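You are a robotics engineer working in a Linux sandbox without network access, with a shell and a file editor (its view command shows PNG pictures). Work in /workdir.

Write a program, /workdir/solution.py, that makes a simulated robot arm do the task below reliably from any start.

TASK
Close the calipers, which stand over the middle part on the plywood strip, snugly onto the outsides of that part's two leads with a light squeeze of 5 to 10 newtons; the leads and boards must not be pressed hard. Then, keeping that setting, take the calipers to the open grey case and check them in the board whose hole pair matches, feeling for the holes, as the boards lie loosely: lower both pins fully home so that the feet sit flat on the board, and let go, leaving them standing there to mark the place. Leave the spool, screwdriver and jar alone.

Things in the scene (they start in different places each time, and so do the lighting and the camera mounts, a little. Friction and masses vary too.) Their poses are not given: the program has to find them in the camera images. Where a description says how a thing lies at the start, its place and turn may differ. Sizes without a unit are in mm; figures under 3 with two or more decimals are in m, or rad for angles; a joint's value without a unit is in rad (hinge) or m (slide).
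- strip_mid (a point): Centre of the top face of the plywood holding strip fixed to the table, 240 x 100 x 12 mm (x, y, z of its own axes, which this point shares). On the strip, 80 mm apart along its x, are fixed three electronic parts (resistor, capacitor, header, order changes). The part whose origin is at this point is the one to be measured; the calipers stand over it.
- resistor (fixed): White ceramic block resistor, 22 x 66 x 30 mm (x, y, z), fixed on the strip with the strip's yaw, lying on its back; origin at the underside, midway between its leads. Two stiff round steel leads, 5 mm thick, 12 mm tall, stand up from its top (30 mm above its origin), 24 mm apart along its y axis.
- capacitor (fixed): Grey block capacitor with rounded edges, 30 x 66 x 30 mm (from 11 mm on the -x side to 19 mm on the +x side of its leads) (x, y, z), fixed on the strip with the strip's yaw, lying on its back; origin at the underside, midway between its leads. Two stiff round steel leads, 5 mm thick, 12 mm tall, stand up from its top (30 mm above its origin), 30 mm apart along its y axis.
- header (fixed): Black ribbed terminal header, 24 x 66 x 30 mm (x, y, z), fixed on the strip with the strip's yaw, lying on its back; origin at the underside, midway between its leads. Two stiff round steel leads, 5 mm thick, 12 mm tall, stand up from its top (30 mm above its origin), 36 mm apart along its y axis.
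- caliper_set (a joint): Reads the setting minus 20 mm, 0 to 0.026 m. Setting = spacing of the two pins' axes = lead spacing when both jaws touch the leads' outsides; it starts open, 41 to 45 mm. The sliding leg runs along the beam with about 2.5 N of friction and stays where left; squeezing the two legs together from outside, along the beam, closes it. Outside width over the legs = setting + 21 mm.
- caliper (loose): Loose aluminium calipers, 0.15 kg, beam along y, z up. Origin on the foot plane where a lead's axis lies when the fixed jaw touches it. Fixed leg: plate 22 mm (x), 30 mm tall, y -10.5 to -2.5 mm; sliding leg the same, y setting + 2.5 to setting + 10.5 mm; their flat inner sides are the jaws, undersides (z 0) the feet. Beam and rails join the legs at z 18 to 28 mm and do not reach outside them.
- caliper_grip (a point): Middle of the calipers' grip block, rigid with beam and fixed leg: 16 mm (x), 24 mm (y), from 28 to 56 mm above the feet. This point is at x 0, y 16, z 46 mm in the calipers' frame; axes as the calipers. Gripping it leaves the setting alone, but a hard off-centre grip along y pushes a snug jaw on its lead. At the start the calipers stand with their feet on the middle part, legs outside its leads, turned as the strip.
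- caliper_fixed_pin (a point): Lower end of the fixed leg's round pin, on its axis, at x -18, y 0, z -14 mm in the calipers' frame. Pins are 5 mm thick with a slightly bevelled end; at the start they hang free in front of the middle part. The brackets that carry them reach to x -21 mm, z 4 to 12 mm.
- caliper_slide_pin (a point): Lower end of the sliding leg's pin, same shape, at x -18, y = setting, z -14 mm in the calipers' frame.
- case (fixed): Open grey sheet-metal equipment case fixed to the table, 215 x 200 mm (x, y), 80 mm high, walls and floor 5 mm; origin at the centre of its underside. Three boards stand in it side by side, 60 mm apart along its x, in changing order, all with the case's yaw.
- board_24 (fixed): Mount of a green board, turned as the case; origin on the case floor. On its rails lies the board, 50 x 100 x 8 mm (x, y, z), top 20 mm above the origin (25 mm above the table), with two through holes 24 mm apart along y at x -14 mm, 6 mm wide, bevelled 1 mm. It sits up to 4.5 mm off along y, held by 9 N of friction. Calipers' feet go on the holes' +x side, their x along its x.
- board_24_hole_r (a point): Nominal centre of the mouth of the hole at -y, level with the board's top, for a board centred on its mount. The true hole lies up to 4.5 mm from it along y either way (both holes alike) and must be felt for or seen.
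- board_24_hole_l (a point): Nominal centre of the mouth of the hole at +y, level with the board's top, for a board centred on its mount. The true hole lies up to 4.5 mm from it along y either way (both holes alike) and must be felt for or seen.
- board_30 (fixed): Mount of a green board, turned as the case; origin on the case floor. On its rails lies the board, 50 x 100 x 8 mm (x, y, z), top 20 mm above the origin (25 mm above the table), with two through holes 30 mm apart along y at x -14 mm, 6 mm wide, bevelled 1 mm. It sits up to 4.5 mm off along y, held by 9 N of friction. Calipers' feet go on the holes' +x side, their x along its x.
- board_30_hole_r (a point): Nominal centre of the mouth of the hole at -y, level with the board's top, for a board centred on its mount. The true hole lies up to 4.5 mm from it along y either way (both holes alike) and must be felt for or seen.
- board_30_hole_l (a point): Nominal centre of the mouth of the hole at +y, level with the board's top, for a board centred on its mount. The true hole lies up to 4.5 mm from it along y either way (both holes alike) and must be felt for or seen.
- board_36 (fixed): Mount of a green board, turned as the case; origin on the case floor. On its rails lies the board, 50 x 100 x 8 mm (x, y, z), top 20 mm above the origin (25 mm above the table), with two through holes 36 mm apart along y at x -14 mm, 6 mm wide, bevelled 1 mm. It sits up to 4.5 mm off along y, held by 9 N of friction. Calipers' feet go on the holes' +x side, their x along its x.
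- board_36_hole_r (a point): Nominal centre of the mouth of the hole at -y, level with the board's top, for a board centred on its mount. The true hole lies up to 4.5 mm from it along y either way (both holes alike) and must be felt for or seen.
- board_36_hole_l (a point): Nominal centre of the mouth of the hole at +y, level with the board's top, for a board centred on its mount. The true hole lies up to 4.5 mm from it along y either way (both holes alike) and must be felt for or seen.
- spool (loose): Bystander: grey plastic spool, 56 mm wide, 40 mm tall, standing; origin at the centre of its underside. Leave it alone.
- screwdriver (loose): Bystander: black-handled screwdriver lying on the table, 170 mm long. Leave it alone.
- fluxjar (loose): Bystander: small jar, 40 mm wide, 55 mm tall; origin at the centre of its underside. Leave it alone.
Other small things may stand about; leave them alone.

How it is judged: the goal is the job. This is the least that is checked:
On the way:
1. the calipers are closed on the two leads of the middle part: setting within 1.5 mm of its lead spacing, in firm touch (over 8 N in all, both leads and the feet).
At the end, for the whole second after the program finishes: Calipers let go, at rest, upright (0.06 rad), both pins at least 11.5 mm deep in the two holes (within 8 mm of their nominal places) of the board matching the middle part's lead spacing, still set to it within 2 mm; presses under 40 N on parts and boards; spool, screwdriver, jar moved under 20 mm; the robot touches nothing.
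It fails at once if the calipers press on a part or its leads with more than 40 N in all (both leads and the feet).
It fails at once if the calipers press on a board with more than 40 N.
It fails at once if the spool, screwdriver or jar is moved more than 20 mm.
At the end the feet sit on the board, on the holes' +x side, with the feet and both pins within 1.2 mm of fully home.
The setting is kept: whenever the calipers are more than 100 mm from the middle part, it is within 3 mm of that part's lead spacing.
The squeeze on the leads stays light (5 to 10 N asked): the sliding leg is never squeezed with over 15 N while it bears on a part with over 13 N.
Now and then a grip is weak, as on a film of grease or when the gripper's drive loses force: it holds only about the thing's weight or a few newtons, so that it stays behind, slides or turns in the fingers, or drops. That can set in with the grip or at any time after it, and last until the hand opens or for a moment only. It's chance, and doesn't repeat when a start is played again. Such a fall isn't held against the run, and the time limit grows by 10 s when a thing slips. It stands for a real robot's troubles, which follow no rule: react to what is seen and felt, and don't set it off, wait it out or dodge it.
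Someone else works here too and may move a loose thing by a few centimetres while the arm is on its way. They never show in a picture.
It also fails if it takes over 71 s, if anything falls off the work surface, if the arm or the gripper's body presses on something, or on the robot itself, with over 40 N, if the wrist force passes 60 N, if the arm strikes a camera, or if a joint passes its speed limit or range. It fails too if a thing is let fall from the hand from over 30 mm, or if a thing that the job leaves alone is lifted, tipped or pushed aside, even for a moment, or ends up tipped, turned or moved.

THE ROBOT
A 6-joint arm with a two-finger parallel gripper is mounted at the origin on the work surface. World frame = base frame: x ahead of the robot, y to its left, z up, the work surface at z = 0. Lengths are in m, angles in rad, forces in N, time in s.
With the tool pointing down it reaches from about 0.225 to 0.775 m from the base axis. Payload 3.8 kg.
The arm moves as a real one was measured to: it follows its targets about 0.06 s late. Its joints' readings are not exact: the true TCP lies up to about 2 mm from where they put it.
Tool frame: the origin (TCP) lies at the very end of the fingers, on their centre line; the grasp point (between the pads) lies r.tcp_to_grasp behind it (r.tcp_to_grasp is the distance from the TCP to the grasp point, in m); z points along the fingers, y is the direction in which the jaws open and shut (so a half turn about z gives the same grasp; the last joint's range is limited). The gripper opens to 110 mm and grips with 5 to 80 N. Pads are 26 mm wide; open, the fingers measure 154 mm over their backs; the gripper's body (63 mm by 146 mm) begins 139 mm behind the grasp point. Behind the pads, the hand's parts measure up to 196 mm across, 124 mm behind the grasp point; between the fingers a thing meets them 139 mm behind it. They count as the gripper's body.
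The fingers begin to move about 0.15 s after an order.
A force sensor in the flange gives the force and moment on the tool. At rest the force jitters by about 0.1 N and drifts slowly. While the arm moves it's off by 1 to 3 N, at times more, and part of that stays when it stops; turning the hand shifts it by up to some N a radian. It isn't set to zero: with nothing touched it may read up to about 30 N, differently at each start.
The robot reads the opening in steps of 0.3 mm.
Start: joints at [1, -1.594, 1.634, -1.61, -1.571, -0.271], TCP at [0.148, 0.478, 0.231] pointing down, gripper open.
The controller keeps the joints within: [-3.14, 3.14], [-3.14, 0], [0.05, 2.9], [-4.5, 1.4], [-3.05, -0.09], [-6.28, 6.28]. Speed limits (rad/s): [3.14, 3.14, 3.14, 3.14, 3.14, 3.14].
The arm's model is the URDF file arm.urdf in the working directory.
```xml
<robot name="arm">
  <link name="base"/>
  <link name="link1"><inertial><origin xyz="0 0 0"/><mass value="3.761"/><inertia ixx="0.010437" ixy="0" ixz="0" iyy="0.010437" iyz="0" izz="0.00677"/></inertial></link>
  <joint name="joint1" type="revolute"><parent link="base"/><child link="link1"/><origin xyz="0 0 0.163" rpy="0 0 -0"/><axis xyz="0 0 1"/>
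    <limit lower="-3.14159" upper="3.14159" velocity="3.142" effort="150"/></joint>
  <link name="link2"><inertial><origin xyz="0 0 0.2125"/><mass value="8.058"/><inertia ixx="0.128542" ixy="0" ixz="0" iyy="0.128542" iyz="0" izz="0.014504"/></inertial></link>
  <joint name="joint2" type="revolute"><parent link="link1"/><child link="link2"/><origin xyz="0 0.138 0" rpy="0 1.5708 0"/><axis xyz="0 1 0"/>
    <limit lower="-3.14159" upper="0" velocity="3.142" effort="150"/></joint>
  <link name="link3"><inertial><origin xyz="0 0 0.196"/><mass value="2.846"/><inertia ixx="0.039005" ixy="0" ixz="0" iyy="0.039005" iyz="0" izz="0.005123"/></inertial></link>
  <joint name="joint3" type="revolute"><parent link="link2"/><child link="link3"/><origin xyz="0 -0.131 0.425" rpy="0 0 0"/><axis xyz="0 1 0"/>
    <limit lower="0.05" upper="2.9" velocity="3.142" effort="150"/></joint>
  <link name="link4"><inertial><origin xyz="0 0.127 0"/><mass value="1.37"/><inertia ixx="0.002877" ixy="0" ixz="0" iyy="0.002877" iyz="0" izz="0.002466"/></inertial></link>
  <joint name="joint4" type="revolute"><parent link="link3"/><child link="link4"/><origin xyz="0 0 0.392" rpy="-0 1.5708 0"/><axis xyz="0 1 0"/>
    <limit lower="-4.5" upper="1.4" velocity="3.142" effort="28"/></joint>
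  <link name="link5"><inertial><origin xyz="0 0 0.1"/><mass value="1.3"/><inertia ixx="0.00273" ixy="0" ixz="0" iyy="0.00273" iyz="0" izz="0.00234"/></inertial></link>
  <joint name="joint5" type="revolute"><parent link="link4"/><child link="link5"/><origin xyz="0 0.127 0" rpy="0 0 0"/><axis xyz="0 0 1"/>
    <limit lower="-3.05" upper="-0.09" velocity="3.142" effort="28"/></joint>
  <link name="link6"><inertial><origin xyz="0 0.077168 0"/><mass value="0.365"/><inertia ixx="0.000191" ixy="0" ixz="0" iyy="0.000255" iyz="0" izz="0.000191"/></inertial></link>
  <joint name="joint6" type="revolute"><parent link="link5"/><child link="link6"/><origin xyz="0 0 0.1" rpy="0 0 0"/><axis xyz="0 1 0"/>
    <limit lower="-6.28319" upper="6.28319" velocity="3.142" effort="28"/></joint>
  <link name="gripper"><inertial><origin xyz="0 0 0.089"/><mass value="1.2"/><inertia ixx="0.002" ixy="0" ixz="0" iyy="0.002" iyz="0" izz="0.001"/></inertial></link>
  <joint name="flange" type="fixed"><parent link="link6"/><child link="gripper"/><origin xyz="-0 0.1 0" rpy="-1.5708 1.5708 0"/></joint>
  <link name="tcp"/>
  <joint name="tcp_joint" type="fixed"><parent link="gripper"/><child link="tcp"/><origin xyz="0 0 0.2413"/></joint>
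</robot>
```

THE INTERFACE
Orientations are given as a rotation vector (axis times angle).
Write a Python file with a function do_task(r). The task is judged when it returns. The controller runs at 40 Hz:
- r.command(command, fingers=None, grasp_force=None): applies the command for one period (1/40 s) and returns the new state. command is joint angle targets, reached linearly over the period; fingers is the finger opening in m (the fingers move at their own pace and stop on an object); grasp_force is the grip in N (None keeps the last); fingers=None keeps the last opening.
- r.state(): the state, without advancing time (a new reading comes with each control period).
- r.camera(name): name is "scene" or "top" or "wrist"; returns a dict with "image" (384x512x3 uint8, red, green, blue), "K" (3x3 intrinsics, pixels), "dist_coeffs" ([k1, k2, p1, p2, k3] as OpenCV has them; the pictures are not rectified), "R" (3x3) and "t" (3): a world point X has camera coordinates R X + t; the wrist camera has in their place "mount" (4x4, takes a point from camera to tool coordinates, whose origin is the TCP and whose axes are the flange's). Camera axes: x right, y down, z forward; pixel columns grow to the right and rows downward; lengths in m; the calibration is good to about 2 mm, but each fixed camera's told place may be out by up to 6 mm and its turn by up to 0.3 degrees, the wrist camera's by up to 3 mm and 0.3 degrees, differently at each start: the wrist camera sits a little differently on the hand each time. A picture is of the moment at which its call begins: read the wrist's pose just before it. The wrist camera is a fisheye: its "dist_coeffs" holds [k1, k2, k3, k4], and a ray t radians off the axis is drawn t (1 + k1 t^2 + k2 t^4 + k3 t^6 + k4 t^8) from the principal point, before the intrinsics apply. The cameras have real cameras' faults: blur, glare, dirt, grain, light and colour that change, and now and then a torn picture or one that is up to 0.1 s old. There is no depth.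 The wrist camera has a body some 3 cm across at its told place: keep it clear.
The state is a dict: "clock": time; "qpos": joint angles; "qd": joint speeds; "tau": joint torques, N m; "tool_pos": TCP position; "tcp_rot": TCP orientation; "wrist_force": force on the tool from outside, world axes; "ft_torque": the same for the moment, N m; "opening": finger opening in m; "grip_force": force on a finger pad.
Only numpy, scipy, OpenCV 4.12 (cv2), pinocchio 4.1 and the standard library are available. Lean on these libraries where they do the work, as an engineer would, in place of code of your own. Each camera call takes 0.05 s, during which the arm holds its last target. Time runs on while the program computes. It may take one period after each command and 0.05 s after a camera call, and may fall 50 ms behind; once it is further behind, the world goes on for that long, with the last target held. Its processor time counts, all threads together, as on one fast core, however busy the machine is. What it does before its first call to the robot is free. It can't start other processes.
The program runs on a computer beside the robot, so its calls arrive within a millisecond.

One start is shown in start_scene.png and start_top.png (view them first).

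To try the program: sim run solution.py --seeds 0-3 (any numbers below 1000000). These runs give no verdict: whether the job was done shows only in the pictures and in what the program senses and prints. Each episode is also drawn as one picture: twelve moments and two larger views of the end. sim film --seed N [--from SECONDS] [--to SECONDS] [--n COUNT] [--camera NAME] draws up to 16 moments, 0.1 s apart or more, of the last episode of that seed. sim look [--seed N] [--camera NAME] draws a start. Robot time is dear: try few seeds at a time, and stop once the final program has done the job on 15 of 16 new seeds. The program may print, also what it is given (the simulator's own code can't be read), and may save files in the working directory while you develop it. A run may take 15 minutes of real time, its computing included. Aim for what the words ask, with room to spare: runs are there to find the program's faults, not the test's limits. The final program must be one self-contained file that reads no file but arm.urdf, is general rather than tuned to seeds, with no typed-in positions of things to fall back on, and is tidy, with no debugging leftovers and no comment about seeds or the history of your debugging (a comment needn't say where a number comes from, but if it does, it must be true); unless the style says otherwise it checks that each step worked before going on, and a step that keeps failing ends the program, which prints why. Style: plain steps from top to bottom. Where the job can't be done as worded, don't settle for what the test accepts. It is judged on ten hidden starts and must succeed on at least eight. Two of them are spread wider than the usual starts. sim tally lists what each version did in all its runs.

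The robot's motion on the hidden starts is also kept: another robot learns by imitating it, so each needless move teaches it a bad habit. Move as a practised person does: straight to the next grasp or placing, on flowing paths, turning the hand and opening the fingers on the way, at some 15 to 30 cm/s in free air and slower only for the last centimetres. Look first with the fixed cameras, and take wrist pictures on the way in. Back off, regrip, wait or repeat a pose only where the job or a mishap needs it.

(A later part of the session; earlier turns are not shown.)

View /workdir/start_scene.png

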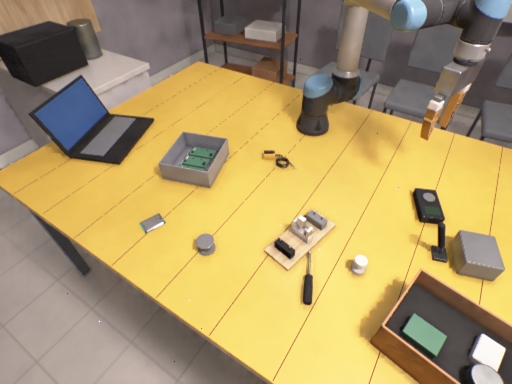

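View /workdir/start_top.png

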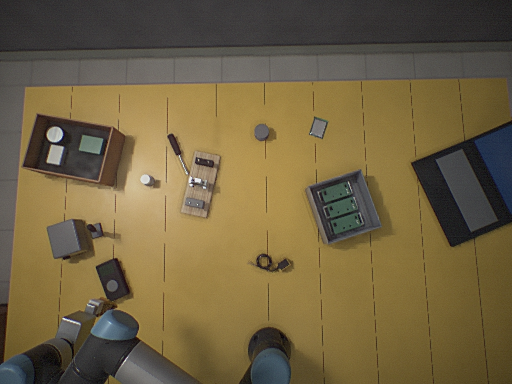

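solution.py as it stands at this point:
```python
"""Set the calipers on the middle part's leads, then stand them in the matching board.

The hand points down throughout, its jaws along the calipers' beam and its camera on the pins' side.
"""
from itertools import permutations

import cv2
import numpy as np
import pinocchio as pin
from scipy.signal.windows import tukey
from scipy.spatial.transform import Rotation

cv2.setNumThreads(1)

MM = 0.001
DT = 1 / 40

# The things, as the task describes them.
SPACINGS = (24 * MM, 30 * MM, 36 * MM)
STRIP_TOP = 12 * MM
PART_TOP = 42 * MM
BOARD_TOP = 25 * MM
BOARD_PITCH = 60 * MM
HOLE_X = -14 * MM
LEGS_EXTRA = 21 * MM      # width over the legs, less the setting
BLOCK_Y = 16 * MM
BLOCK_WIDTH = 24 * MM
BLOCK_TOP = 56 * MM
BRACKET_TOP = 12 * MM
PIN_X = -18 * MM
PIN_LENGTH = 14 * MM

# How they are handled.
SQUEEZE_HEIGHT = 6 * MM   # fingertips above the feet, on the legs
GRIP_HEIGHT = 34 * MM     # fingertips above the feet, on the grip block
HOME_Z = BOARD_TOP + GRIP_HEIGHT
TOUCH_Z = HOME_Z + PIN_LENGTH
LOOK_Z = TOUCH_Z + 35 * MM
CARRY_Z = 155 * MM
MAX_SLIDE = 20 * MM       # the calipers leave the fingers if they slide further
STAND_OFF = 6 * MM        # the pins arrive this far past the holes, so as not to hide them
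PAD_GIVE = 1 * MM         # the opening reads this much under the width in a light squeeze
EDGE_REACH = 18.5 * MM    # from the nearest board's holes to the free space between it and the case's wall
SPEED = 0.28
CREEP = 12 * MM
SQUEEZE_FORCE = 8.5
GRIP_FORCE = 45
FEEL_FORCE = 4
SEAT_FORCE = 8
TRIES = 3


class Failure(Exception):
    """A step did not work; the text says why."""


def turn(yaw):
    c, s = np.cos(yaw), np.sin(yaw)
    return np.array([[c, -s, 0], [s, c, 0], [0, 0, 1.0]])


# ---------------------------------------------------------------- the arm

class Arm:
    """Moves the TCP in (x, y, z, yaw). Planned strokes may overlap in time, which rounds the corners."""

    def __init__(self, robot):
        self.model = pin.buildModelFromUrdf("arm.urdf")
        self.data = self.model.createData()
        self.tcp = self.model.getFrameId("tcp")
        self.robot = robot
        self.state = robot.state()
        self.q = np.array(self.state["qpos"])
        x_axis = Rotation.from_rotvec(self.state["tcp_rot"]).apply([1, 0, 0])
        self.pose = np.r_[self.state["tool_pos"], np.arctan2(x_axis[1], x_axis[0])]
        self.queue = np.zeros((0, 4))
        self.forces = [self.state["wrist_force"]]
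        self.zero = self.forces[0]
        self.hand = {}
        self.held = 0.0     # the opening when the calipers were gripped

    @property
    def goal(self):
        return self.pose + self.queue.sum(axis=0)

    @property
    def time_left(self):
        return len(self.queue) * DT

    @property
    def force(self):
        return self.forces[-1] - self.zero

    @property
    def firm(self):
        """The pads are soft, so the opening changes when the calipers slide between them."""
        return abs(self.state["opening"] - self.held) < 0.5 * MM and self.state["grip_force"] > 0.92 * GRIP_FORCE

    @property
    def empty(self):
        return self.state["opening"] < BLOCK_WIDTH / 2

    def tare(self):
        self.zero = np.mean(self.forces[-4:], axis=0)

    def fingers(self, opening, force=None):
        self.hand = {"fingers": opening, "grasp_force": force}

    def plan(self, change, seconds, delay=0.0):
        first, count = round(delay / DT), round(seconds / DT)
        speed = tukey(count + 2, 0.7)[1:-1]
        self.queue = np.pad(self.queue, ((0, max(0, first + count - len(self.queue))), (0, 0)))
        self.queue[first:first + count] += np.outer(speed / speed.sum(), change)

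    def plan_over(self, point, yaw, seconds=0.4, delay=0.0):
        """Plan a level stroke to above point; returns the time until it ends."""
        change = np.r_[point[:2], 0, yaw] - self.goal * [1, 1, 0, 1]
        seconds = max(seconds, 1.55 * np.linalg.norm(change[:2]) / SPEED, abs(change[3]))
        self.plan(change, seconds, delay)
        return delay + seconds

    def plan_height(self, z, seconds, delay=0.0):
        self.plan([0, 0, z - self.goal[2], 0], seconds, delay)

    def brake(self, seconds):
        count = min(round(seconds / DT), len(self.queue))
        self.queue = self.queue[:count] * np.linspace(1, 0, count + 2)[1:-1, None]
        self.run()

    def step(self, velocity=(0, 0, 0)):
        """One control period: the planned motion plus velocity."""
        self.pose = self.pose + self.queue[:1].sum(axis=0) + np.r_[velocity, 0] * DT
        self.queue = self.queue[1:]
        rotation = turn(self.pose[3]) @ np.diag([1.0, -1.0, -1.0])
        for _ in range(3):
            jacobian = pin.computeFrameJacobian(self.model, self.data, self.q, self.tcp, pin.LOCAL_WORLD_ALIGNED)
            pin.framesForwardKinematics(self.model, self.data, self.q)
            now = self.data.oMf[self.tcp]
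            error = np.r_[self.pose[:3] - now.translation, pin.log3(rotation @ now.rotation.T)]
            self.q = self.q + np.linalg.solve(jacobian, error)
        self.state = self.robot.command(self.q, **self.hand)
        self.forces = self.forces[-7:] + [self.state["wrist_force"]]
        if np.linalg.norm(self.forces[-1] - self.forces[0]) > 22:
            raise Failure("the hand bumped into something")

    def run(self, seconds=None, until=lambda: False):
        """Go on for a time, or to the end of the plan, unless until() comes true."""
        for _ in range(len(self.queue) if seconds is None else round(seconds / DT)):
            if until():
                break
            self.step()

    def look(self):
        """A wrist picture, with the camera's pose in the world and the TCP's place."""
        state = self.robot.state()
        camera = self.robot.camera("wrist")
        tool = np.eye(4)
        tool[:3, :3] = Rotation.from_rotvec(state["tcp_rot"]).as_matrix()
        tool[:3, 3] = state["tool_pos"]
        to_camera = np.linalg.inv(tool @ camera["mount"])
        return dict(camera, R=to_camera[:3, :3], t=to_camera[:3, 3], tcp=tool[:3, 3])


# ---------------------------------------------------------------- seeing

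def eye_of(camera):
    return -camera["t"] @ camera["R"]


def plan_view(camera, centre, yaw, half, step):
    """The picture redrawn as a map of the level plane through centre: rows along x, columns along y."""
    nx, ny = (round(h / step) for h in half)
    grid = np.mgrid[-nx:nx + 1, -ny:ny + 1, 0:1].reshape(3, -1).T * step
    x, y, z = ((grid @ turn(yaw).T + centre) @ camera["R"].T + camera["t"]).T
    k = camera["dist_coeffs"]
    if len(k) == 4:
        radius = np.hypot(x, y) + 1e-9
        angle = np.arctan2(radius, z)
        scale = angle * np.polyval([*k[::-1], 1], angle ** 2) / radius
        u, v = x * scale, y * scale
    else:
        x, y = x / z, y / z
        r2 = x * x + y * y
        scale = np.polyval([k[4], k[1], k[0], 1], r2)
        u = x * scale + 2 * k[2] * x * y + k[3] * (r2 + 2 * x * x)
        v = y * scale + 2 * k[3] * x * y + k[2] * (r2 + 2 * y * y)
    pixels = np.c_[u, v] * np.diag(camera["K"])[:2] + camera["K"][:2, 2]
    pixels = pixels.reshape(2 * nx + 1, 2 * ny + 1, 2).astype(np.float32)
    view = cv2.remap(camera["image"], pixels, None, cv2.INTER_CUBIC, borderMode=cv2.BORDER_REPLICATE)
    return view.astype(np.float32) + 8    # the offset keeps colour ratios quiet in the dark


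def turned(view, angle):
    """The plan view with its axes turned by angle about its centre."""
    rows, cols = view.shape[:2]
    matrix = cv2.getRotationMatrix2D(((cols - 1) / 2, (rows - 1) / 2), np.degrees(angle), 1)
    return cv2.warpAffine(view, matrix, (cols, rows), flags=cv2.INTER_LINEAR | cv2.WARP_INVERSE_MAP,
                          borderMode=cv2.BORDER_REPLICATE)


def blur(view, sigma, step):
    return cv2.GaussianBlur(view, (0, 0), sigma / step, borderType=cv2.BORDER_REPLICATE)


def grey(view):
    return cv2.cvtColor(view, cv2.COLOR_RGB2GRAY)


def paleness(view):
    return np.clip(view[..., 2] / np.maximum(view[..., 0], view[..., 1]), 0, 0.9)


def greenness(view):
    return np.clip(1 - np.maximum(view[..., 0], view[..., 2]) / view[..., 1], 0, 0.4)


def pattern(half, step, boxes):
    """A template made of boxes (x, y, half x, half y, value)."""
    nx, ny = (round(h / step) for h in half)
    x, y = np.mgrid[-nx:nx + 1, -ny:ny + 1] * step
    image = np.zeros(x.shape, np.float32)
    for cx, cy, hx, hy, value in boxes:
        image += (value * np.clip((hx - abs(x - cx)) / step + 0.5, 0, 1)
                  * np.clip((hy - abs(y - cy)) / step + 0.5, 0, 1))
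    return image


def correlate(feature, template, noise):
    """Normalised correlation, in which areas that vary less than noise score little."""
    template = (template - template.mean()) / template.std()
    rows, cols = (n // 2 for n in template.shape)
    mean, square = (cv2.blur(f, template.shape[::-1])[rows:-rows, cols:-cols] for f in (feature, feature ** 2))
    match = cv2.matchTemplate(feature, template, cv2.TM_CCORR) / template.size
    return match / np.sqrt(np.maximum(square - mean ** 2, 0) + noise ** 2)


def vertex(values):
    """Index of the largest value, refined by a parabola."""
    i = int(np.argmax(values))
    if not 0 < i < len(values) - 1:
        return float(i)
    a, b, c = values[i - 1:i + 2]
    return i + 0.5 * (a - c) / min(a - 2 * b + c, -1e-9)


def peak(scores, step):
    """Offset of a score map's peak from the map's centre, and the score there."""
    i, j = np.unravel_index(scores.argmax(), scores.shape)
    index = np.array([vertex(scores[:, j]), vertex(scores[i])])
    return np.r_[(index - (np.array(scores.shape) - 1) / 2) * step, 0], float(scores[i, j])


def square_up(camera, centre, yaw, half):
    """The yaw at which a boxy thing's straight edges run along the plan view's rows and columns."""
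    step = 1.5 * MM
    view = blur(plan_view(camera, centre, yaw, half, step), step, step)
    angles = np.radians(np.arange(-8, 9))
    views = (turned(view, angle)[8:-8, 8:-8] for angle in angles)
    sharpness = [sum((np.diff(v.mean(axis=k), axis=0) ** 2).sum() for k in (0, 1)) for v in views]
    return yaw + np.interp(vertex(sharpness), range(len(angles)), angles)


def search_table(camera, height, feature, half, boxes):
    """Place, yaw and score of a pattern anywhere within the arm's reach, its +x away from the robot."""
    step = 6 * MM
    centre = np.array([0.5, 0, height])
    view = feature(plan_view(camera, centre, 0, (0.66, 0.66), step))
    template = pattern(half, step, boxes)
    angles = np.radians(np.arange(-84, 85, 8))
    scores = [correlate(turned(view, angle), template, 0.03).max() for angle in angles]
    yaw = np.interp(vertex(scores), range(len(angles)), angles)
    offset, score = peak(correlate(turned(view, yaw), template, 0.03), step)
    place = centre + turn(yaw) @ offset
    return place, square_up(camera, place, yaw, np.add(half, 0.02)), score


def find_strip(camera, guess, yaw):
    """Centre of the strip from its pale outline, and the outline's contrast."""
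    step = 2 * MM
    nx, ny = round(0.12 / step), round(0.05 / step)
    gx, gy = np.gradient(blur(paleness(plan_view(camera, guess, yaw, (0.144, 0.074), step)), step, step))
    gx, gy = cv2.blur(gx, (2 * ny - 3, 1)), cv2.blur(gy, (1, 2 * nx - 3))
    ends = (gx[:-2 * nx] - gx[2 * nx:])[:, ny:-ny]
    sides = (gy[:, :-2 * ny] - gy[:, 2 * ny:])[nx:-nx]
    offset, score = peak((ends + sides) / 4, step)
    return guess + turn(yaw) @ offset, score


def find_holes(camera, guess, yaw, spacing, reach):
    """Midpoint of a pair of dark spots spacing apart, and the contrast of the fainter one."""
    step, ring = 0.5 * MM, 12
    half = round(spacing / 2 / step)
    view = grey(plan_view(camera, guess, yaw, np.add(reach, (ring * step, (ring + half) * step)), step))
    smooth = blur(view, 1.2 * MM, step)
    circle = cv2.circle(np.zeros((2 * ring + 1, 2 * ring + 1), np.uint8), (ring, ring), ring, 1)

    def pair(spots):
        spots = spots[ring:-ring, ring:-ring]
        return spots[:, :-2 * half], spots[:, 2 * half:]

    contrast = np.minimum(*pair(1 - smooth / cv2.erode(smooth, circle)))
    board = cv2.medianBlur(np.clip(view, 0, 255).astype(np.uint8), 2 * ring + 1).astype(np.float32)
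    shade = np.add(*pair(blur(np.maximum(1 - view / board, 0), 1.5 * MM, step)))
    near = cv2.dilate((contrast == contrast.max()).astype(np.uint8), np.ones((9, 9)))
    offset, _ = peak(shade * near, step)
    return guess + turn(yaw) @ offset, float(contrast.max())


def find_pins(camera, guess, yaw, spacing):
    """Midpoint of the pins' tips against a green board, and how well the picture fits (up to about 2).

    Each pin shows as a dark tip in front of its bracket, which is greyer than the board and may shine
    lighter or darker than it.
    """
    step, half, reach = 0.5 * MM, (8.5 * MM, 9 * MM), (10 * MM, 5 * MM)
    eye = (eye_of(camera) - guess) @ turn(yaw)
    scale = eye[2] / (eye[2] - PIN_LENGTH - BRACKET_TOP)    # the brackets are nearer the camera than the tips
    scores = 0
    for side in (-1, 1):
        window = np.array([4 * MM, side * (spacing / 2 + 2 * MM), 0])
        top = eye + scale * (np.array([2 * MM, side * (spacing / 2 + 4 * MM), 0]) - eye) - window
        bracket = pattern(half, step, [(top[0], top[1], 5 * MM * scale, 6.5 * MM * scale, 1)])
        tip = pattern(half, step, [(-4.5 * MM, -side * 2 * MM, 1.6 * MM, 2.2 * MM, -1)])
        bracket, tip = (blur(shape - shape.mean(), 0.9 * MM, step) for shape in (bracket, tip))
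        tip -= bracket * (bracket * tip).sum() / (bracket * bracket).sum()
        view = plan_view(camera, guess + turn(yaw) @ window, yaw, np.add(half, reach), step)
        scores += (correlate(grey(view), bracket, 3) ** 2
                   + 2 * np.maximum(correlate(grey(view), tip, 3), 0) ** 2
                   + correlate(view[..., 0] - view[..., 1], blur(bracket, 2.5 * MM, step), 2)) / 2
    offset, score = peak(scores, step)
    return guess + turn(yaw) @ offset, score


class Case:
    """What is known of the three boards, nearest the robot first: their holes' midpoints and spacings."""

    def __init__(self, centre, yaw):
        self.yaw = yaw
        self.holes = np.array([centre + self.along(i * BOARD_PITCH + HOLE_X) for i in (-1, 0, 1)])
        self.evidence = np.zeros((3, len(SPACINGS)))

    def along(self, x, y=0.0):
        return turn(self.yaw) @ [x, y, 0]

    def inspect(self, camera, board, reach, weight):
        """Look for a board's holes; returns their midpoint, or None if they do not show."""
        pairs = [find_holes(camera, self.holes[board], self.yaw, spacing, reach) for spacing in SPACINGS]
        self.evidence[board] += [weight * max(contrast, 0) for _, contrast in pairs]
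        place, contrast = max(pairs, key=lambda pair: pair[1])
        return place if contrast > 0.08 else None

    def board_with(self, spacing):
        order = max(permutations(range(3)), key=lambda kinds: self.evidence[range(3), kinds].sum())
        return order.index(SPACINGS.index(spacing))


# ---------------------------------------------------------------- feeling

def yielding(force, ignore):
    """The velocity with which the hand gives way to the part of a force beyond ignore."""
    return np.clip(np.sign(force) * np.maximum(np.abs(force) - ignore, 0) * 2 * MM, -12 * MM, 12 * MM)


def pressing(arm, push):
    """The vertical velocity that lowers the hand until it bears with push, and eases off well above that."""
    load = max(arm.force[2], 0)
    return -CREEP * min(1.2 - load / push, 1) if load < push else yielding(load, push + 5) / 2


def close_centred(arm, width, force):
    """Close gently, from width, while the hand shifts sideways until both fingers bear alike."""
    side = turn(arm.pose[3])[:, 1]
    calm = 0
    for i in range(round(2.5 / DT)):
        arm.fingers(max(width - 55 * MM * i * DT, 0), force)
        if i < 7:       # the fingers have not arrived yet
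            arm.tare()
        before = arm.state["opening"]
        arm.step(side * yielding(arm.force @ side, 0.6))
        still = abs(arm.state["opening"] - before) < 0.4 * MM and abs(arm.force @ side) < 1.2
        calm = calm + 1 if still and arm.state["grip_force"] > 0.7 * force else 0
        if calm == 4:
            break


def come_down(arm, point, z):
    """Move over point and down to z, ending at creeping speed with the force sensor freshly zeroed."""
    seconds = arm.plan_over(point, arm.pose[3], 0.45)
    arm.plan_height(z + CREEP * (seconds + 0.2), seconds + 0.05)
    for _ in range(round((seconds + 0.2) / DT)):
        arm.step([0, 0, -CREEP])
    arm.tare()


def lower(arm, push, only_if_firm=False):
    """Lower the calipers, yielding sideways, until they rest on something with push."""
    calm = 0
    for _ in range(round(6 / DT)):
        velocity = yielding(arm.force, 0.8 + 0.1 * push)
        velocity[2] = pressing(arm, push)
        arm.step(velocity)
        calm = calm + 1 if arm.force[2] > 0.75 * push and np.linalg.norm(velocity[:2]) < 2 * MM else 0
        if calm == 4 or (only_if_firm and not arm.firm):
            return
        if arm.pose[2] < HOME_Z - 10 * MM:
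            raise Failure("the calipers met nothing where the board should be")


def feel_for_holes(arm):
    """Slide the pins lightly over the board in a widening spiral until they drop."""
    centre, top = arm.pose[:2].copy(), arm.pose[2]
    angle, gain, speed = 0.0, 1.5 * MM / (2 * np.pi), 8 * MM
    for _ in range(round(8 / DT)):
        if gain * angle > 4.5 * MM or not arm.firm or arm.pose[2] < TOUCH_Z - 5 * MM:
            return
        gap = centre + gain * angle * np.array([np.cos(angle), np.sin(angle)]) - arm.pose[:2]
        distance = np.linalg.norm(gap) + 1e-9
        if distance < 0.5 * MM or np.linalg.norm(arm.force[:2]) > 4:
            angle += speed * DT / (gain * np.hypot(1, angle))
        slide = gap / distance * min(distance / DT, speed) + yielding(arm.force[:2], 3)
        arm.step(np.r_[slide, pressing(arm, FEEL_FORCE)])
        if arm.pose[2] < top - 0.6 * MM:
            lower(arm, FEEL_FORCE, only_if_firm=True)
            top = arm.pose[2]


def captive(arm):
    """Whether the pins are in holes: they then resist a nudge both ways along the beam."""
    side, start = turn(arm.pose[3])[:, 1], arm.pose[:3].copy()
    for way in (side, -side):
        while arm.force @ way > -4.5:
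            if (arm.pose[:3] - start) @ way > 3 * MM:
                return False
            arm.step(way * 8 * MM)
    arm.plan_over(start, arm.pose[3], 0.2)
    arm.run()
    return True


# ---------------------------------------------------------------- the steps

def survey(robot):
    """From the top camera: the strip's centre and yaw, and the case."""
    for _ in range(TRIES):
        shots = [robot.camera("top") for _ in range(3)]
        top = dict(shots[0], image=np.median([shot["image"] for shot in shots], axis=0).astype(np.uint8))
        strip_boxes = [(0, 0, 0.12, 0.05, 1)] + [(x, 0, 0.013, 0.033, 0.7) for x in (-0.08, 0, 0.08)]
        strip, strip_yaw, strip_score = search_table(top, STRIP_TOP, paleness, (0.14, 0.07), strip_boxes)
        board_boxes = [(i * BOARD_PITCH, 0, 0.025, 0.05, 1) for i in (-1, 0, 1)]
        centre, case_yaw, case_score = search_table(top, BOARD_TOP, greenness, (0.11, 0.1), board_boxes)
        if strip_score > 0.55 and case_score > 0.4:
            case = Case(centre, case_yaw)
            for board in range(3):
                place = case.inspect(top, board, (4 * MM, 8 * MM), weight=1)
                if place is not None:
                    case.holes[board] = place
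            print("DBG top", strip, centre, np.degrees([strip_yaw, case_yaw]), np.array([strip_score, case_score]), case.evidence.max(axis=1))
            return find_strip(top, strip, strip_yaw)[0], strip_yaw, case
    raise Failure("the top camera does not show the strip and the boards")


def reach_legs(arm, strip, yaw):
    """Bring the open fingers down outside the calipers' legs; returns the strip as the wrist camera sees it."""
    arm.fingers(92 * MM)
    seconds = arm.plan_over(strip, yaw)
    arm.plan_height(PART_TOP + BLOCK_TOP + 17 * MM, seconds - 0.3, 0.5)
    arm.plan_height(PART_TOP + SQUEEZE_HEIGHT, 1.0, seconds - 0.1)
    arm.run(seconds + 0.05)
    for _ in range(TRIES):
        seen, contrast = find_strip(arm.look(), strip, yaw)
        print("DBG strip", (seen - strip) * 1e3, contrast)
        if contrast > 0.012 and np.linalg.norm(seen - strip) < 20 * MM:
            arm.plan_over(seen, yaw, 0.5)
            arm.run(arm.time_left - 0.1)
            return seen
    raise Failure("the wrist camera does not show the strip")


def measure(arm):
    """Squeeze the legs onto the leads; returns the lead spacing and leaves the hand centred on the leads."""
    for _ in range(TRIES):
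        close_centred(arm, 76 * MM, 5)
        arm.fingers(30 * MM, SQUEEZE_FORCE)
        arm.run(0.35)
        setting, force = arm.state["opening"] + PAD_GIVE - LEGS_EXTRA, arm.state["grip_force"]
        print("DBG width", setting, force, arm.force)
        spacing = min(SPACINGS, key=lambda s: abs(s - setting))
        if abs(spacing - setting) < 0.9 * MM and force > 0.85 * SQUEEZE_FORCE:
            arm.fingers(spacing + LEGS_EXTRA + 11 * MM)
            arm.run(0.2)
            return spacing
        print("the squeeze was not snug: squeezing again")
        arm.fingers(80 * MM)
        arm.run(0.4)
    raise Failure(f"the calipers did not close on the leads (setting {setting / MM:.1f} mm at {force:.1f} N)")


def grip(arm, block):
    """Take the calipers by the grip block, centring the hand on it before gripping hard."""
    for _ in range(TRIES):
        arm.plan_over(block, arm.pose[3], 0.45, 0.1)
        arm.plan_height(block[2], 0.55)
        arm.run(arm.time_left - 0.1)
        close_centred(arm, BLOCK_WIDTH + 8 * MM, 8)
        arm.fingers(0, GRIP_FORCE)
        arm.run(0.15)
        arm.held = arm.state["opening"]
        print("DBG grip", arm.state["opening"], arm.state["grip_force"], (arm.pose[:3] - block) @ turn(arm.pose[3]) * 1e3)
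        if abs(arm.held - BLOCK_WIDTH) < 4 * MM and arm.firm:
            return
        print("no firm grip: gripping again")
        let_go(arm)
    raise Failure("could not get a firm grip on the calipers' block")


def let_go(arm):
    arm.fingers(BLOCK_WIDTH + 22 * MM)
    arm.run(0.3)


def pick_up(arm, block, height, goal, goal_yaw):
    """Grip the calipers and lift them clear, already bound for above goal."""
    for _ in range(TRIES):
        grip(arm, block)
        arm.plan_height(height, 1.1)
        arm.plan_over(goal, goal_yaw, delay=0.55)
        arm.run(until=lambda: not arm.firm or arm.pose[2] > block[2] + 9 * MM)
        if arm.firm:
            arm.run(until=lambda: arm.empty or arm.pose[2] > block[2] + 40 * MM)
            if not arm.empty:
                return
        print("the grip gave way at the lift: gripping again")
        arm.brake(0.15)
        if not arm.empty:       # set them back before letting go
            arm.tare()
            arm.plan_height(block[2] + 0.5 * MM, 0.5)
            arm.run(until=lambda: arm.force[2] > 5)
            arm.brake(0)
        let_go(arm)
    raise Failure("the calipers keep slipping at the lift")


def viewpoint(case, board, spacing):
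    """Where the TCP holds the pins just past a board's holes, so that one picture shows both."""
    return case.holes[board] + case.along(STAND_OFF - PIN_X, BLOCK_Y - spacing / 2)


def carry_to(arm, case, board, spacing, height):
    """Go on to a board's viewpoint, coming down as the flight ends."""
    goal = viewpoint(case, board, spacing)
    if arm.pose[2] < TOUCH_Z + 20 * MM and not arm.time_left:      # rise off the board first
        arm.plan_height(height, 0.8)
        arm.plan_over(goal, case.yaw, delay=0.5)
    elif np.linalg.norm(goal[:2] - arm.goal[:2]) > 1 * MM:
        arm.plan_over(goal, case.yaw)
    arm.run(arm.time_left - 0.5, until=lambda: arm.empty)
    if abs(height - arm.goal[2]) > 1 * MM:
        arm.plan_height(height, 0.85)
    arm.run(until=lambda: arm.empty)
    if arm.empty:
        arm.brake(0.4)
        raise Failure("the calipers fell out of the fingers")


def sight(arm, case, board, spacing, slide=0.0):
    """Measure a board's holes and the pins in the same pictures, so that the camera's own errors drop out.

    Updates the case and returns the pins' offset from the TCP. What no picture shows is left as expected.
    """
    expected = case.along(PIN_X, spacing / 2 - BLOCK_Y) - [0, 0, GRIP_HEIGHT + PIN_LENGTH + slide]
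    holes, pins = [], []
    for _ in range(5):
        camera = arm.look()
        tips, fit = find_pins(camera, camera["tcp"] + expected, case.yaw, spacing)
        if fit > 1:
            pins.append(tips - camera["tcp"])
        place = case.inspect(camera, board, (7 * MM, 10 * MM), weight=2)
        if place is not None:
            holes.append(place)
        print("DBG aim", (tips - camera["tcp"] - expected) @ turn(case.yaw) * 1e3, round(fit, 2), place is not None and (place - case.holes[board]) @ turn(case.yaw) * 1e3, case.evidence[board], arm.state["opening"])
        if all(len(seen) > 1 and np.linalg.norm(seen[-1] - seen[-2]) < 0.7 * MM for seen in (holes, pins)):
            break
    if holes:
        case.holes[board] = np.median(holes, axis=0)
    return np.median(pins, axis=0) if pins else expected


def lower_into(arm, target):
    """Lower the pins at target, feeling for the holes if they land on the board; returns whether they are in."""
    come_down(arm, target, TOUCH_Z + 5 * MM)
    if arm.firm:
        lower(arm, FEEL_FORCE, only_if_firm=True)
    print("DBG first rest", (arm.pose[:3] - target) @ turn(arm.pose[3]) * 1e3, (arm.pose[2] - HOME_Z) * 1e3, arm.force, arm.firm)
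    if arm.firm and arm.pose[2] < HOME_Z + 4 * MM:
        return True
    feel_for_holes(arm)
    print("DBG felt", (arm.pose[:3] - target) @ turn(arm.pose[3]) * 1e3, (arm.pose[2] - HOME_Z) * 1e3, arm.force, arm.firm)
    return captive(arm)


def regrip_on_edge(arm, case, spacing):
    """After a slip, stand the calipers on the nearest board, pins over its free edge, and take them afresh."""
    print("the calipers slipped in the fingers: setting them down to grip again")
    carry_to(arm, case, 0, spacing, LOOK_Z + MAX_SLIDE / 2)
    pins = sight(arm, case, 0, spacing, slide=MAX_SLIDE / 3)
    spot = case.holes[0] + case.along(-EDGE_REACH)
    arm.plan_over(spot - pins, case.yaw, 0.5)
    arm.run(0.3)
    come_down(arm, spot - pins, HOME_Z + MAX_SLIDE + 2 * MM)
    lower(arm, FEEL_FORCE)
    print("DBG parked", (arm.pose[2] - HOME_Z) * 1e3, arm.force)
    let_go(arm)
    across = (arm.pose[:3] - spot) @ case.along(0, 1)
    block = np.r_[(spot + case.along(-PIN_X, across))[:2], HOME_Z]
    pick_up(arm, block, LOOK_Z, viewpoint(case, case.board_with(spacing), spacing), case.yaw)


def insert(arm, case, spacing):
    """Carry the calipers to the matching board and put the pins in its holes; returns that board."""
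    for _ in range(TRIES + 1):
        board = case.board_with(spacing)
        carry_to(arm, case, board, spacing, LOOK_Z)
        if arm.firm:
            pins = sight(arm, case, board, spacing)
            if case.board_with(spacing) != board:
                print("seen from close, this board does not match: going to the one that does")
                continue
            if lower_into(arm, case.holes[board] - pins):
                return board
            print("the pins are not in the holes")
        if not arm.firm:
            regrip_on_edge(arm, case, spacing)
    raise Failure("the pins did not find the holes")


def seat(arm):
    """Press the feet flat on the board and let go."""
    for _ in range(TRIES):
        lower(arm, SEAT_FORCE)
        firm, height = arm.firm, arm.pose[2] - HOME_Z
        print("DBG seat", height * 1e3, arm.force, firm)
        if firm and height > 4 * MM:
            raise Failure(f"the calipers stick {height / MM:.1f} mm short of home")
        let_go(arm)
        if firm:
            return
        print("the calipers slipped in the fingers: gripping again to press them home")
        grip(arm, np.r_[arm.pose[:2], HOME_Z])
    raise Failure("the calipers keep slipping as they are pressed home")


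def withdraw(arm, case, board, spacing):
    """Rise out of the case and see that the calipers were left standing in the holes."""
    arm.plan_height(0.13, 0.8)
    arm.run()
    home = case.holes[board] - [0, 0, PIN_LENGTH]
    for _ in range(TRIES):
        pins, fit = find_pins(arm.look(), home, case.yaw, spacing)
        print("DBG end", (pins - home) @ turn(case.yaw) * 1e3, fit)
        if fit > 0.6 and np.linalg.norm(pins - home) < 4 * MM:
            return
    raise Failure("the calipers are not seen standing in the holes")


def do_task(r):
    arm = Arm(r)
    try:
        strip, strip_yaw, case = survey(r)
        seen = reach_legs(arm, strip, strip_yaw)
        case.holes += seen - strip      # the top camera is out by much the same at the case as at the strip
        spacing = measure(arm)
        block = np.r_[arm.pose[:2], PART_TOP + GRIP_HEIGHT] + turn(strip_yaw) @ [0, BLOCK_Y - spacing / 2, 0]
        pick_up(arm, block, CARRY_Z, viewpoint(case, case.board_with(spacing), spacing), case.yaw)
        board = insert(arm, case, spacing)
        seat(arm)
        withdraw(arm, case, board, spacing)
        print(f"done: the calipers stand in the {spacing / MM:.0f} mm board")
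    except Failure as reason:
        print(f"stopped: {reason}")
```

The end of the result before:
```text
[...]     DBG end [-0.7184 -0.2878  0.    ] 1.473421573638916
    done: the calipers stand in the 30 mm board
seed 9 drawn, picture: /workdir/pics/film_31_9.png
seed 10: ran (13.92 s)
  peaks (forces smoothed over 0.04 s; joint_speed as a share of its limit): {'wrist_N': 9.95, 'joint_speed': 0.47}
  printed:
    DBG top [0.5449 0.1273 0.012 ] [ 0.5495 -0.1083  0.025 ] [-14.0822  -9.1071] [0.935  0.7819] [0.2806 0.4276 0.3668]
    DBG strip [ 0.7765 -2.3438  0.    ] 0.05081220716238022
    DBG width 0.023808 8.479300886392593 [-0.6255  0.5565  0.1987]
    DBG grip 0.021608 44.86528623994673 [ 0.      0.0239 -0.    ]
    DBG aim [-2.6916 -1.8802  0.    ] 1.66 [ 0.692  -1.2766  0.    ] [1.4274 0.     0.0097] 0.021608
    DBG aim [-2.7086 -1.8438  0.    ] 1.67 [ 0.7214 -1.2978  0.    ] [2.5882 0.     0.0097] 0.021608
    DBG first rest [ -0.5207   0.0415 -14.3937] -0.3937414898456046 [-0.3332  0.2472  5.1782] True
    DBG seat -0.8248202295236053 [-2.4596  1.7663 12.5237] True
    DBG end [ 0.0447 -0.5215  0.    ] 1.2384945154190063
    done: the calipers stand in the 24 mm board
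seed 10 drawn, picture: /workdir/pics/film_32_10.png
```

```bash
cd /workdir; cat > fault.txt <<'E'

_cmd=_Rec.command
def _faulty(s,q,**k):
    st=s.r.state(); p=st['tool_pos']; F=s.__dict__.setdefault('F',dict(n=0,done=False))
    hold=k.get('grasp_force')==45
    trig={'slide':p[1]<0.05,'weak':p[1]<0.05,'lift':p[2]>0.0761,'deep':p[1]<0 and p[2]<0.068,'top':p[1]<0 and p[2]<0.079}.get(FAULT,False)
    if F['n'] and not hold: F['done']=True
    if hold and not F['done'] and (trig or F['n']):
        F['n']+=1
        if FAULT=='slide':
            if F['n']<=NP: k=dict(k,fingers=.0238)
        elif FAULT=='lift': k=dict(k,fingers=.0245)
        else: k=dict(k,grasp_force=5)
    return _cmd(s,q,**k)
_Rec.command=_faulty
if FAULT=='aim':
    _li=lower_into
    def lower_into(arm,t): return _li(arm,t+np.array([.002,-.002,0]))
if FAULT=='order':
    _sv=survey
    def survey(r):
        a,b,c=_sv(r); c.evidence=c.evidence[[1,2,0]]; return a,b,c
E
cat > gof.sh <<'E'
#!/bin/bash
cd /workdir; (cat solution.py harness.txt; echo "FAULT='$1';NP=${3:-2}"; cat fault.txt) > dev.py
echo "== $1"; sim run dev.py --seeds $2 | grep -v -e '^1 run' -e 'DBG top' -e 'DBG strip' -e 'DBG width'; mv d/last.pkl d/rf_$1.pkl
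E
chmod +x gof.sh; ./gof.sh slide 14; ./gof.sh weak 15; ./gof.sh lift 16; ./gof.sh deep 17; ./gof.sh aim 18; ./gof.sh order 19
```

```text
== slide
seed 14: ran (13.86 s, 0.06 s of it while the program computed)
  peaks (forces smoothed over 0.04 s; joint_speed as a share of its limit): {'wrist_N': 7.68, 'joint_speed': 0.6}
  printed:
    DBG grip 0.021608 44.84783525876992 [-0.      0.0045 -0.    ]
    DBG aim [0.5018 0.9365 0.    ] 1.7 [-0.3984  0.017   0.    ] [1.3814 0.     0.0035] 0.021608
    DBG aim [0.4825 0.9109 0.    ] 1.68 [-0.6299 -0.2345  0.    ] [2.558  0.     0.0852] 0.021608
    DBG first rest [ -0.0588  -0.02   -14.4939] -0.49392770863270624 [-1.4923  0.4332  8.4133] True
    DBG seat -0.6259163792508502 [-1.5921  0.8487  8.6599] True
    DBG end [ 0.0044 -0.0931  0.    ] 1.2600268125534058
    done: the calipers stand in the 24 mm board
seed 14 drawn, picture: /workdir/pics/film_33_14.png
== weak
seed 15: ran (20.12 s)
  peaks (forces smoothed over 0.04 s; joint_speed as a share of its limit): {'wrist_N': 8.03, 'joint_speed': 0.51}
  printed:
    DBG grip 0.021608 44.99973451767801 [ 0.   -0.01  0.  ]
    the calipers slipped in the fingers: setting them down to grip again
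    DBG aim [-0.7794 -2.3524  0.    ] 1.61 [0.1539 0.7737 0.    ] [0.     1.8115 0.    ] 0.023384
    DBG aim [-1.0342 -2.4017  0.    ] 1.6 [0.2403 0.7151 0.    ] [0.     3.0538 0.    ] 0.023384
    DBG parked 3.551602510613934 [-0.7963  1.5448  8.1019]
    DBG grip 0.020128 44.99989844412994 [0. 0. 0.]
    DBG aim [-0.827  -2.3105  0.    ] 1.62 [0.6318 1.3849 0.    ] [1.617 0.    0.016] 0.020128
    DBG aim [-0.7537 -2.2848  0.    ] 1.61 [0.625  1.3204 0.    ] [2.7177 0.     0.0364] 0.020128
    DBG first rest [ -0.0155   0.0004 -14.5   ] -0.4999999999996188 [-1.5339  0.2782  7.9099] True
    DBG seat -0.7789301110390987 [-1.9606  0.8147  8.6775] True
    DBG end [ 0.9057 -0.0246  0.    ] 1.2070201635360718
    done: the calipers stand in the 24 mm board
seed 15 drawn, picture: /workdir/pics/film_34_15.png
== lift
seed 16: ran (14.45 s)
  peaks (forces smoothed over 0.04 s; joint_speed as a share of its limit): {'wrist_N': 3.14, 'joint_speed': 0.54}
  printed:
    DBG grip 0.021608 44.87133096161415 [ 0.     -0.0083  0.    ]
    the calipers slipped in the fingers: setting them down to grip again
    DBG aim [10.     -1.8288  0.    ] 0.7 [ 0.4787 -0.0185  0.    ] [0.0451 0.     1.467 ] 0.024568
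    DBG aim [10.     -2.9959  0.    ] 0.54 [ 0.4423 -0.1391  0.    ] [0.0451 0.     2.4722] 0.024568
    DBG aim [10.     -1.8584  0.    ] 0.67 [ 0.2771 -0.0619  0.    ] [0.0451 0.     3.3831] 0.024568
    DBG aim [10.     -1.8447  0.    ] 0.65 [0.1421 0.0105 0.    ] [0.0451 0.     4.3358] 0.024568
    DBG aim [10.     -1.8058  0.    ] 0.58 [0.1861 0.0261 0.    ] [0.0451 0.     5.2566] 0.024568
    stopped: the calipers met nothing where the board should be
seed 16 drawn, picture: /workdir/pics/film_35_16.png
== deep
seed 17: ran (44.13 s, 0.05 s of it while the program computed)
  peaks (forces smoothed over 0.04 s; joint_speed as a share of its limit): {'wrist_N': 9.49, 'joint_speed': 0.53}
  printed:
    DBG grip 0.021608 44.99151111667743 [-0. -0. -0.]
    the calipers slipped in the fingers: setting them down to grip again
    DBG aim [1.8248 1.8167 0.    ] 1.77 [-0.3954 -2.5932  0.    ] [1.7262 0.     0.0064] 0.019535999999999998
    DBG aim [1.842  1.8253 0.    ] 1.77 [-0.3518 -2.6623  0.    ] [3.048  0.     0.0064] 0.019535999999999998
    DBG parked -7.4855332072920815 [-1.1126  0.7544  8.4041]
    DBG grip 0.020128 44.99996405647835 [ 0.     -0.1192 -0.    ]
    DBG aim [-1.1271  3.5474  0.    ] 1.38 [ 0.0338 -2.4147  0.    ] [0.0011 0.     1.2096] 0.020128
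    DBG aim [-1.0852  3.3869  0.    ] 1.37 [-0.0078 -2.4169  0.    ] [0.0011 0.     2.3909] 0.020128
    DBG first rest [-0.      0.     -0.7596] 13.240439679025059 [1.227  0.474  5.0779] True
    DBG felt [ 4.3241 -1.2444 -2.3676] 11.632379364369525 [-1.5323  0.9415  5.051 ] True
    the pins are not in the holes
    DBG aim [-1.1547  3.5986  0.    ] 1.4 [ 0.1105 -0.1643  0.    ] [0.0011 0.     3.4617] 0.020128
    DBG aim [-1.1803  3.7881  0.    ] 1.4 [ 0.1443 -0.1232  0.    ] [0.0011 0.     4.5566] 0.020128
    DBG first rest [-0.      0.     -0.6951] 13.304853793651281 [0.9488 0.7991 5.8282] True
    DBG felt [ 4.3242 -1.2442 -2.2588] 11.741207367856992 [-2.3994  1.4934  4.6974] True
    the pins are not in the holes
    DBG aim [-1.2238  3.6891  0.    ] 1.39 [-0.1236  0.0933  0.    ] [0.0011 0.     5.5895] 0.020128
    DBG aim [-1.1599  3.5732  0.    ] 1.39 [-0.1097 -0.0316  0.    ] [0.0011 0.     6.6938] 0.020128
    DBG first rest [ 0.    -0.    -0.821] 13.178999826297146 [0.3681 0.6486 5.4223] True
    DBG felt [ 4.3244 -1.2436 -2.4262] 11.573806696916412 [-2.4082  2.2606  4.5657] True
    the pins are not in the holes
    stopped: the pins did not find the holes
seed 17 drawn, picture: /workdir/pics/film_36_17.png
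== aim
seed 18: ran (16.86 s, 0.06 s of it while the program computed)
  peaks (forces smoothed over 0.04 s; joint_speed as a share of its limit): {'wrist_N': 9.23, 'joint_speed': 0.48}
  printed:
    DBG grip 0.021608 44.999894531210884 [0. 0. 0.]
    DBG aim [1.8322 1.9472 0.    ] 1.65 [ 2.6117 -1.8402  0.    ] [0.0024 0.     1.4759] 0.021608
    DBG aim [1.8448 1.9447 0.    ] 1.66 [ 2.5534 -1.7705  0.    ] [0.0024 0.     2.4401] 0.021608
    DBG first rest [-0.      0.     -0.6254] 13.374611389021789 [-0.1608  1.3675  6.0943] True
    DBG felt [ -2.2877   1.5662 -14.4175] -0.4174931000303292 [-0.7467  0.8728  6.6684] True
    DBG seat -0.8862763985037908 [-1.799   1.0703 10.663 ] True
    DBG end [ 0.0749 -1.1499  0.    ] 1.3915855884552002
    done: the calipers stand in the 36 mm board
seed 18 drawn, picture: /workdir/pics/film_37_18.png
== order
seed 19: ran (15.27 s)
  peaks (forces smoothed over 0.04 s; joint_speed as a share of its limit): {'wrist_N': 8.82, 'joint_speed': 0.48}
  printed:
    DBG grip 0.021608 44.999930168449325 [0.     0.0344 0.    ]
    DBG aim [-0.0286 -0.539   0.    ] 1.71 [-1.4591 -0.5245  0.    ] [0.     0.9804 0.4373] 0.021608
    DBG aim [ 0.0214 -0.4891  0.    ] 1.72 [-1.4016 -0.4426  0.    ] [0.     2.001  0.4373] 0.021608
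    seen from close, this board does not match: going to the one that does
    DBG aim [-0.2111 -0.5374  0.    ] 1.64 [-1.7725 -0.2076  0.    ] [0.884 0.493 0.   ] 0.021608
    DBG aim [-0.094  -0.6822  0.    ] 1.65 [-1.4    -0.4641  0.    ] [1.8238 0.493  0.    ] 0.021608
    seen from close, this board does not match: going to the one that does
    DBG aim [-0.0795 -0.4167  0.    ] 1.7 [-0.818  -0.2602  0.    ] [0.5753 0.     0.929 ] 0.021608
    DBG aim [-0.1007 -0.4456  0.    ] 1.74 [-0.9671 -0.361   0.    ] [0.5894 0.     1.9068] 0.021608
    DBG first rest [ -0.0103   0.0043 -14.6951] -0.6950563162964191 [-1.1742  0.7341 10.1105] True
    DBG seat -0.7588965174916904 [-0.7229  0.1931  8.2463] True
    DBG end [-0.1495  0.0468  0.    ] 1.5861291885375977
    done: the calipers stand in the 36 mm board
seed 19 drawn, picture: /workdir/pics/film_38_19.png
```

```bash
cd /workdir; python3 - <<'E'
s=open('solution.py').read()
def rep(a,b):
    global s
    assert a in s,a
    s=s.replace(a,b)
rep('''    arm.fingers(BLOCK_WIDTH + 22 * MM)
    arm.run(0.3)
''','''    """Open only a little: fingers that have slid down between the legs must not spread them."""
    arm.fingers(BLOCK_WIDTH + 7 * MM)
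    arm.run(0.3)
''')
rep('''        if calm == 4 or (only_if_firm and not arm.firm):
            return
        if arm.pose[2] < HOME_Z - 10 * MM:
''','''        if calm == 4:
            return
        if not arm.firm and (only_if_firm or arm.pose[2] < HOME_Z - 1.5 * MM):
            return      # a weak grip cannot press: the fingers would only slide down onto the legs
        if arm.pose[2] < HOME_Z - 7 * MM:
''')
rep('''        if not arm.empty:       # set them back before letting go
            arm.tare()
            arm.plan_height(block[2] + 0.5 * MM, 0.5)
            arm.run(until=lambda: arm.force[2] > 5)
            arm.brake(0)
        let_go(arm)
''','''        if not arm.empty:       # set them back before letting go
            arm.tare()
            arm.plan_height(block[2] + 0.5 * MM, 0.5)
            arm.run(until=lambda: arm.force[2] > 5)
            arm.brake(0)
        arm.fingers(BLOCK_WIDTH + 20 * MM)
        arm.run(0.3)
''')
rep("GRIP_HEIGHT = 34","GRIP_HEIGHT = 33")
open('solution.py','w').write(s)
f=open('fault.txt').read()
f=f.replace("'lift':p[2]>0.0761","'lift':p[2]>0.07,'late':p[2]>0.0755").replace("elif FAULT=='lift': k=dict(k,fingers=.0245)","""elif FAULT=='late':
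            if p[2]<.1: k=dict(k,fingers=.0245)
        elif FAULT=='lift':
            if F['n']>10: k=dict(k,grasp_force=5)""")
open('fault.txt','w').write(f)
E
./gof.sh slide 14 4; ./gof.sh lift 16; ./gof.sh late 20; ./gof.sh deep 17; ./gof.sh top 21
```

```text
== slide
seed 14: ran (13.9 s)
  peaks (forces smoothed over 0.04 s; joint_speed as a share of its limit): {'wrist_N': 8.53, 'joint_speed': 0.6}
  printed:
    DBG grip 0.021608 44.8467492913187 [-0.      0.0103 -0.    ]
    DBG aim [0.5987 0.8952 0.    ] 1.67 [-0.3684 -0.2256  0.    ] [1.5276 0.     0.0262] 0.021608
    DBG aim [0.4842 0.8948 0.    ] 1.68 [-0.2244 -0.0841  0.    ] [2.7023 0.     0.0416] 0.021608
    DBG first rest [ -0.2217  -0.0754 -14.458 ] -0.4580483164347976 [-0.54    0.974   6.5355] True
    DBG seat -0.7671643707488351 [-1.6562  1.2329  9.6989] True
    DBG end [ 1.0022 -0.0542  0.    ] 1.1386315822601318
    done: the calipers stand in the 24 mm board
seed 14 drawn, picture: /workdir/pics/film_39_14.png
== lift
seed 16: ran (15.7 s)
  peaks (forces smoothed over 0.04 s; joint_speed as a share of its limit): {'wrist_N': 9.13, 'joint_speed': 0.54}
  printed:
    DBG grip 0.021608 44.86744584701228 [ 0.     -0.0078 -0.    ]
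    the grip gave way at the lift: gripping again
    DBG grip 0.021608 44.91796834889101 [0. 0. 0.]
    DBG aim [-1.5775 -0.1222  0.    ] 1.82 [ 0.3217 -0.2888  0.    ] [0.0451 0.     1.2098] 0.021608
    DBG aim [-1.5665 -0.1606  0.    ] 1.81 [ 0.2888 -0.3253  0.    ] [0.0451 0.     1.9275] 0.021608
    DBG first rest [ -0.1972  -0.0409 -14.6125] -0.6124564277667915 [-0.0133  0.1689  7.0063] True
    DBG seat -0.8038584022209694 [-0.7803  0.8004 10.0624] True
    DBG end [-0.2956  0.6209  0.    ] 1.5058510303497314
    done: the calipers stand in the 36 mm board
seed 16 drawn, picture: /workdir/pics/film_40_16.png
== late
seed 20: ran (8.02 s)
  peaks (forces smoothed over 0.04 s; joint_speed as a share of its limit): {'wrist_N': 4.29, 'joint_speed': 0.63}
  printed:
    DBG grip 0.021608 44.9999278789619 [-0.     -0.0023  0.    ]
    stopped: the calipers fell out of the fingers
seed 20 drawn, picture: /workdir/pics/film_41_20.png
== deep
seed 17: ran (22.77 s)
  peaks (forces smoothed over 0.04 s; joint_speed as a share of its limit): {'wrist_N': 7.51, 'joint_speed': 0.53}
  printed:
    DBG grip 0.021608 44.99098397267517 [-0. -0. -0.]
    DBG aim [1.0392 1.4599 0.    ] 1.86 [ 0.2682 -2.6746  0.    ] [0.0011 0.     1.5334] 0.021608
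    DBG aim [1.0758 1.4761 0.    ] 1.86 [ 0.2717 -2.6171  0.    ] [0.0011 0.     2.6906] 0.021608
    DBG first rest [-0.      0.     -4.8547] 9.145349482671824 [0.2366 0.1196 0.1503] False
    DBG felt [-0.      0.     -4.8547] 9.145349482671824 [0.2366 0.1196 0.1503] False
    the pins are not in the holes
    the calipers slipped in the fingers: setting them down to grip again
    DBG aim [2.5759 0.8093 0.    ] 1.75 [-0.4726 -2.526   0.    ] [1.2599 0.     0.0064] 0.023384
    DBG aim [2.6371 0.8303 0.    ] 1.75 [-0.4424 -2.5467  0.    ] [2.4883 0.     0.0064] 0.023384
    DBG parked -0.744016774708936 [-1.114   1.5107  8.6309]
    DBG grip 0.021608 44.99946465657558 [0. 0. 0.]
    DBG aim [-2.2552  1.7276  0.    ] 1.85 [-0.337   0.2464  0.    ] [0.0011 0.     3.5926] 0.021608
    DBG aim [-2.2453  1.7151  0.    ] 1.83 [-0.2005  0.2128  0.    ] [0.0015 0.     4.76  ] 0.021608
    DBG first rest [ -0.0316   0.0302 -14.5   ] -0.4999999999996396 [-1.6519  0.7933  7.6686] True
    DBG seat -0.6554549634387521 [-1.7094  0.9957  8.649 ] True
    DBG end [ 0.0066 -0.8711  0.    ] 1.6693840026855469
    done: the calipers stand in the 36 mm board
seed 17 drawn, picture: /workdir/pics/film_42_17.png
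== top
seed 21: ran (24.41 s, 0.16 s of it while the program computed)
  peaks (forces smoothed over 0.04 s; joint_speed as a share of its limit): {'wrist_N': 7.22, 'joint_speed': 0.46}
  printed:
    DBG grip 0.021608 44.997467410576064 [0.     0.0228 0.    ]
    DBG aim [-0.5523  1.2474  0.    ] 1.87 [-0.0456  2.2229  0.    ] [0.     1.5367 0.    ] 0.021608
    DBG aim [-0.599  1.212  0.   ] 1.84 [-0.0321  2.1913  0.    ] [0.     2.8577 0.    ] 0.021608
    DBG first rest [ 0. -0.  5.] 19.000000000000178 [0.0185 0.0495 0.0417] False
    DBG felt [ 0. -0.  5.] 19.000000000000178 [0.0185 0.0495 0.0417] False
    the pins are not in the holes
    the calipers slipped in the fingers: setting them down to grip again
    DBG aim [0.4886 1.0576 0.    ] 1.63 [0.9455 1.5579 0.    ] [1.4514 0.     0.    ] 0.023384
    DBG aim [0.7882 0.9601 0.    ] 1.7 [0.8638 1.4601 0.    ] [2.7299 0.     0.    ] 0.023384
    DBG parked -0.871506758437196 [-0.786   1.2999  9.5463]
    DBG grip 0.023087999999999997 7.879337668418884 [ 0.  0. -0.]
    no firm grip: gripping again
    DBG grip 0.020128 45.00021356390789 [ 0.  0. -0.]
    DBG aim [0.4311 1.5471 0.    ] 1.69 [-0.4485  0.3113  0.    ] [0.     4.1775 0.    ] 0.019832
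    DBG aim [0.4286 1.5991 0.    ] 1.75 [-0.4366  0.3782  0.    ] [0.     5.5123 0.    ] 0.019832
    DBG first rest [ -0.0042   0.0167 -12.2765] 1.7234558609627373 [0.4645 1.195  6.8275] True
    DBG seat 1.3397293611181194 [0.7911 1.5074 8.1849] True
    DBG end [0.6311 0.2778 0.    ] 1.3603713512420654
    done: the calipers stand in the 30 mm board
seed 21 drawn, picture: /workdir/pics/film_43_21.png
```

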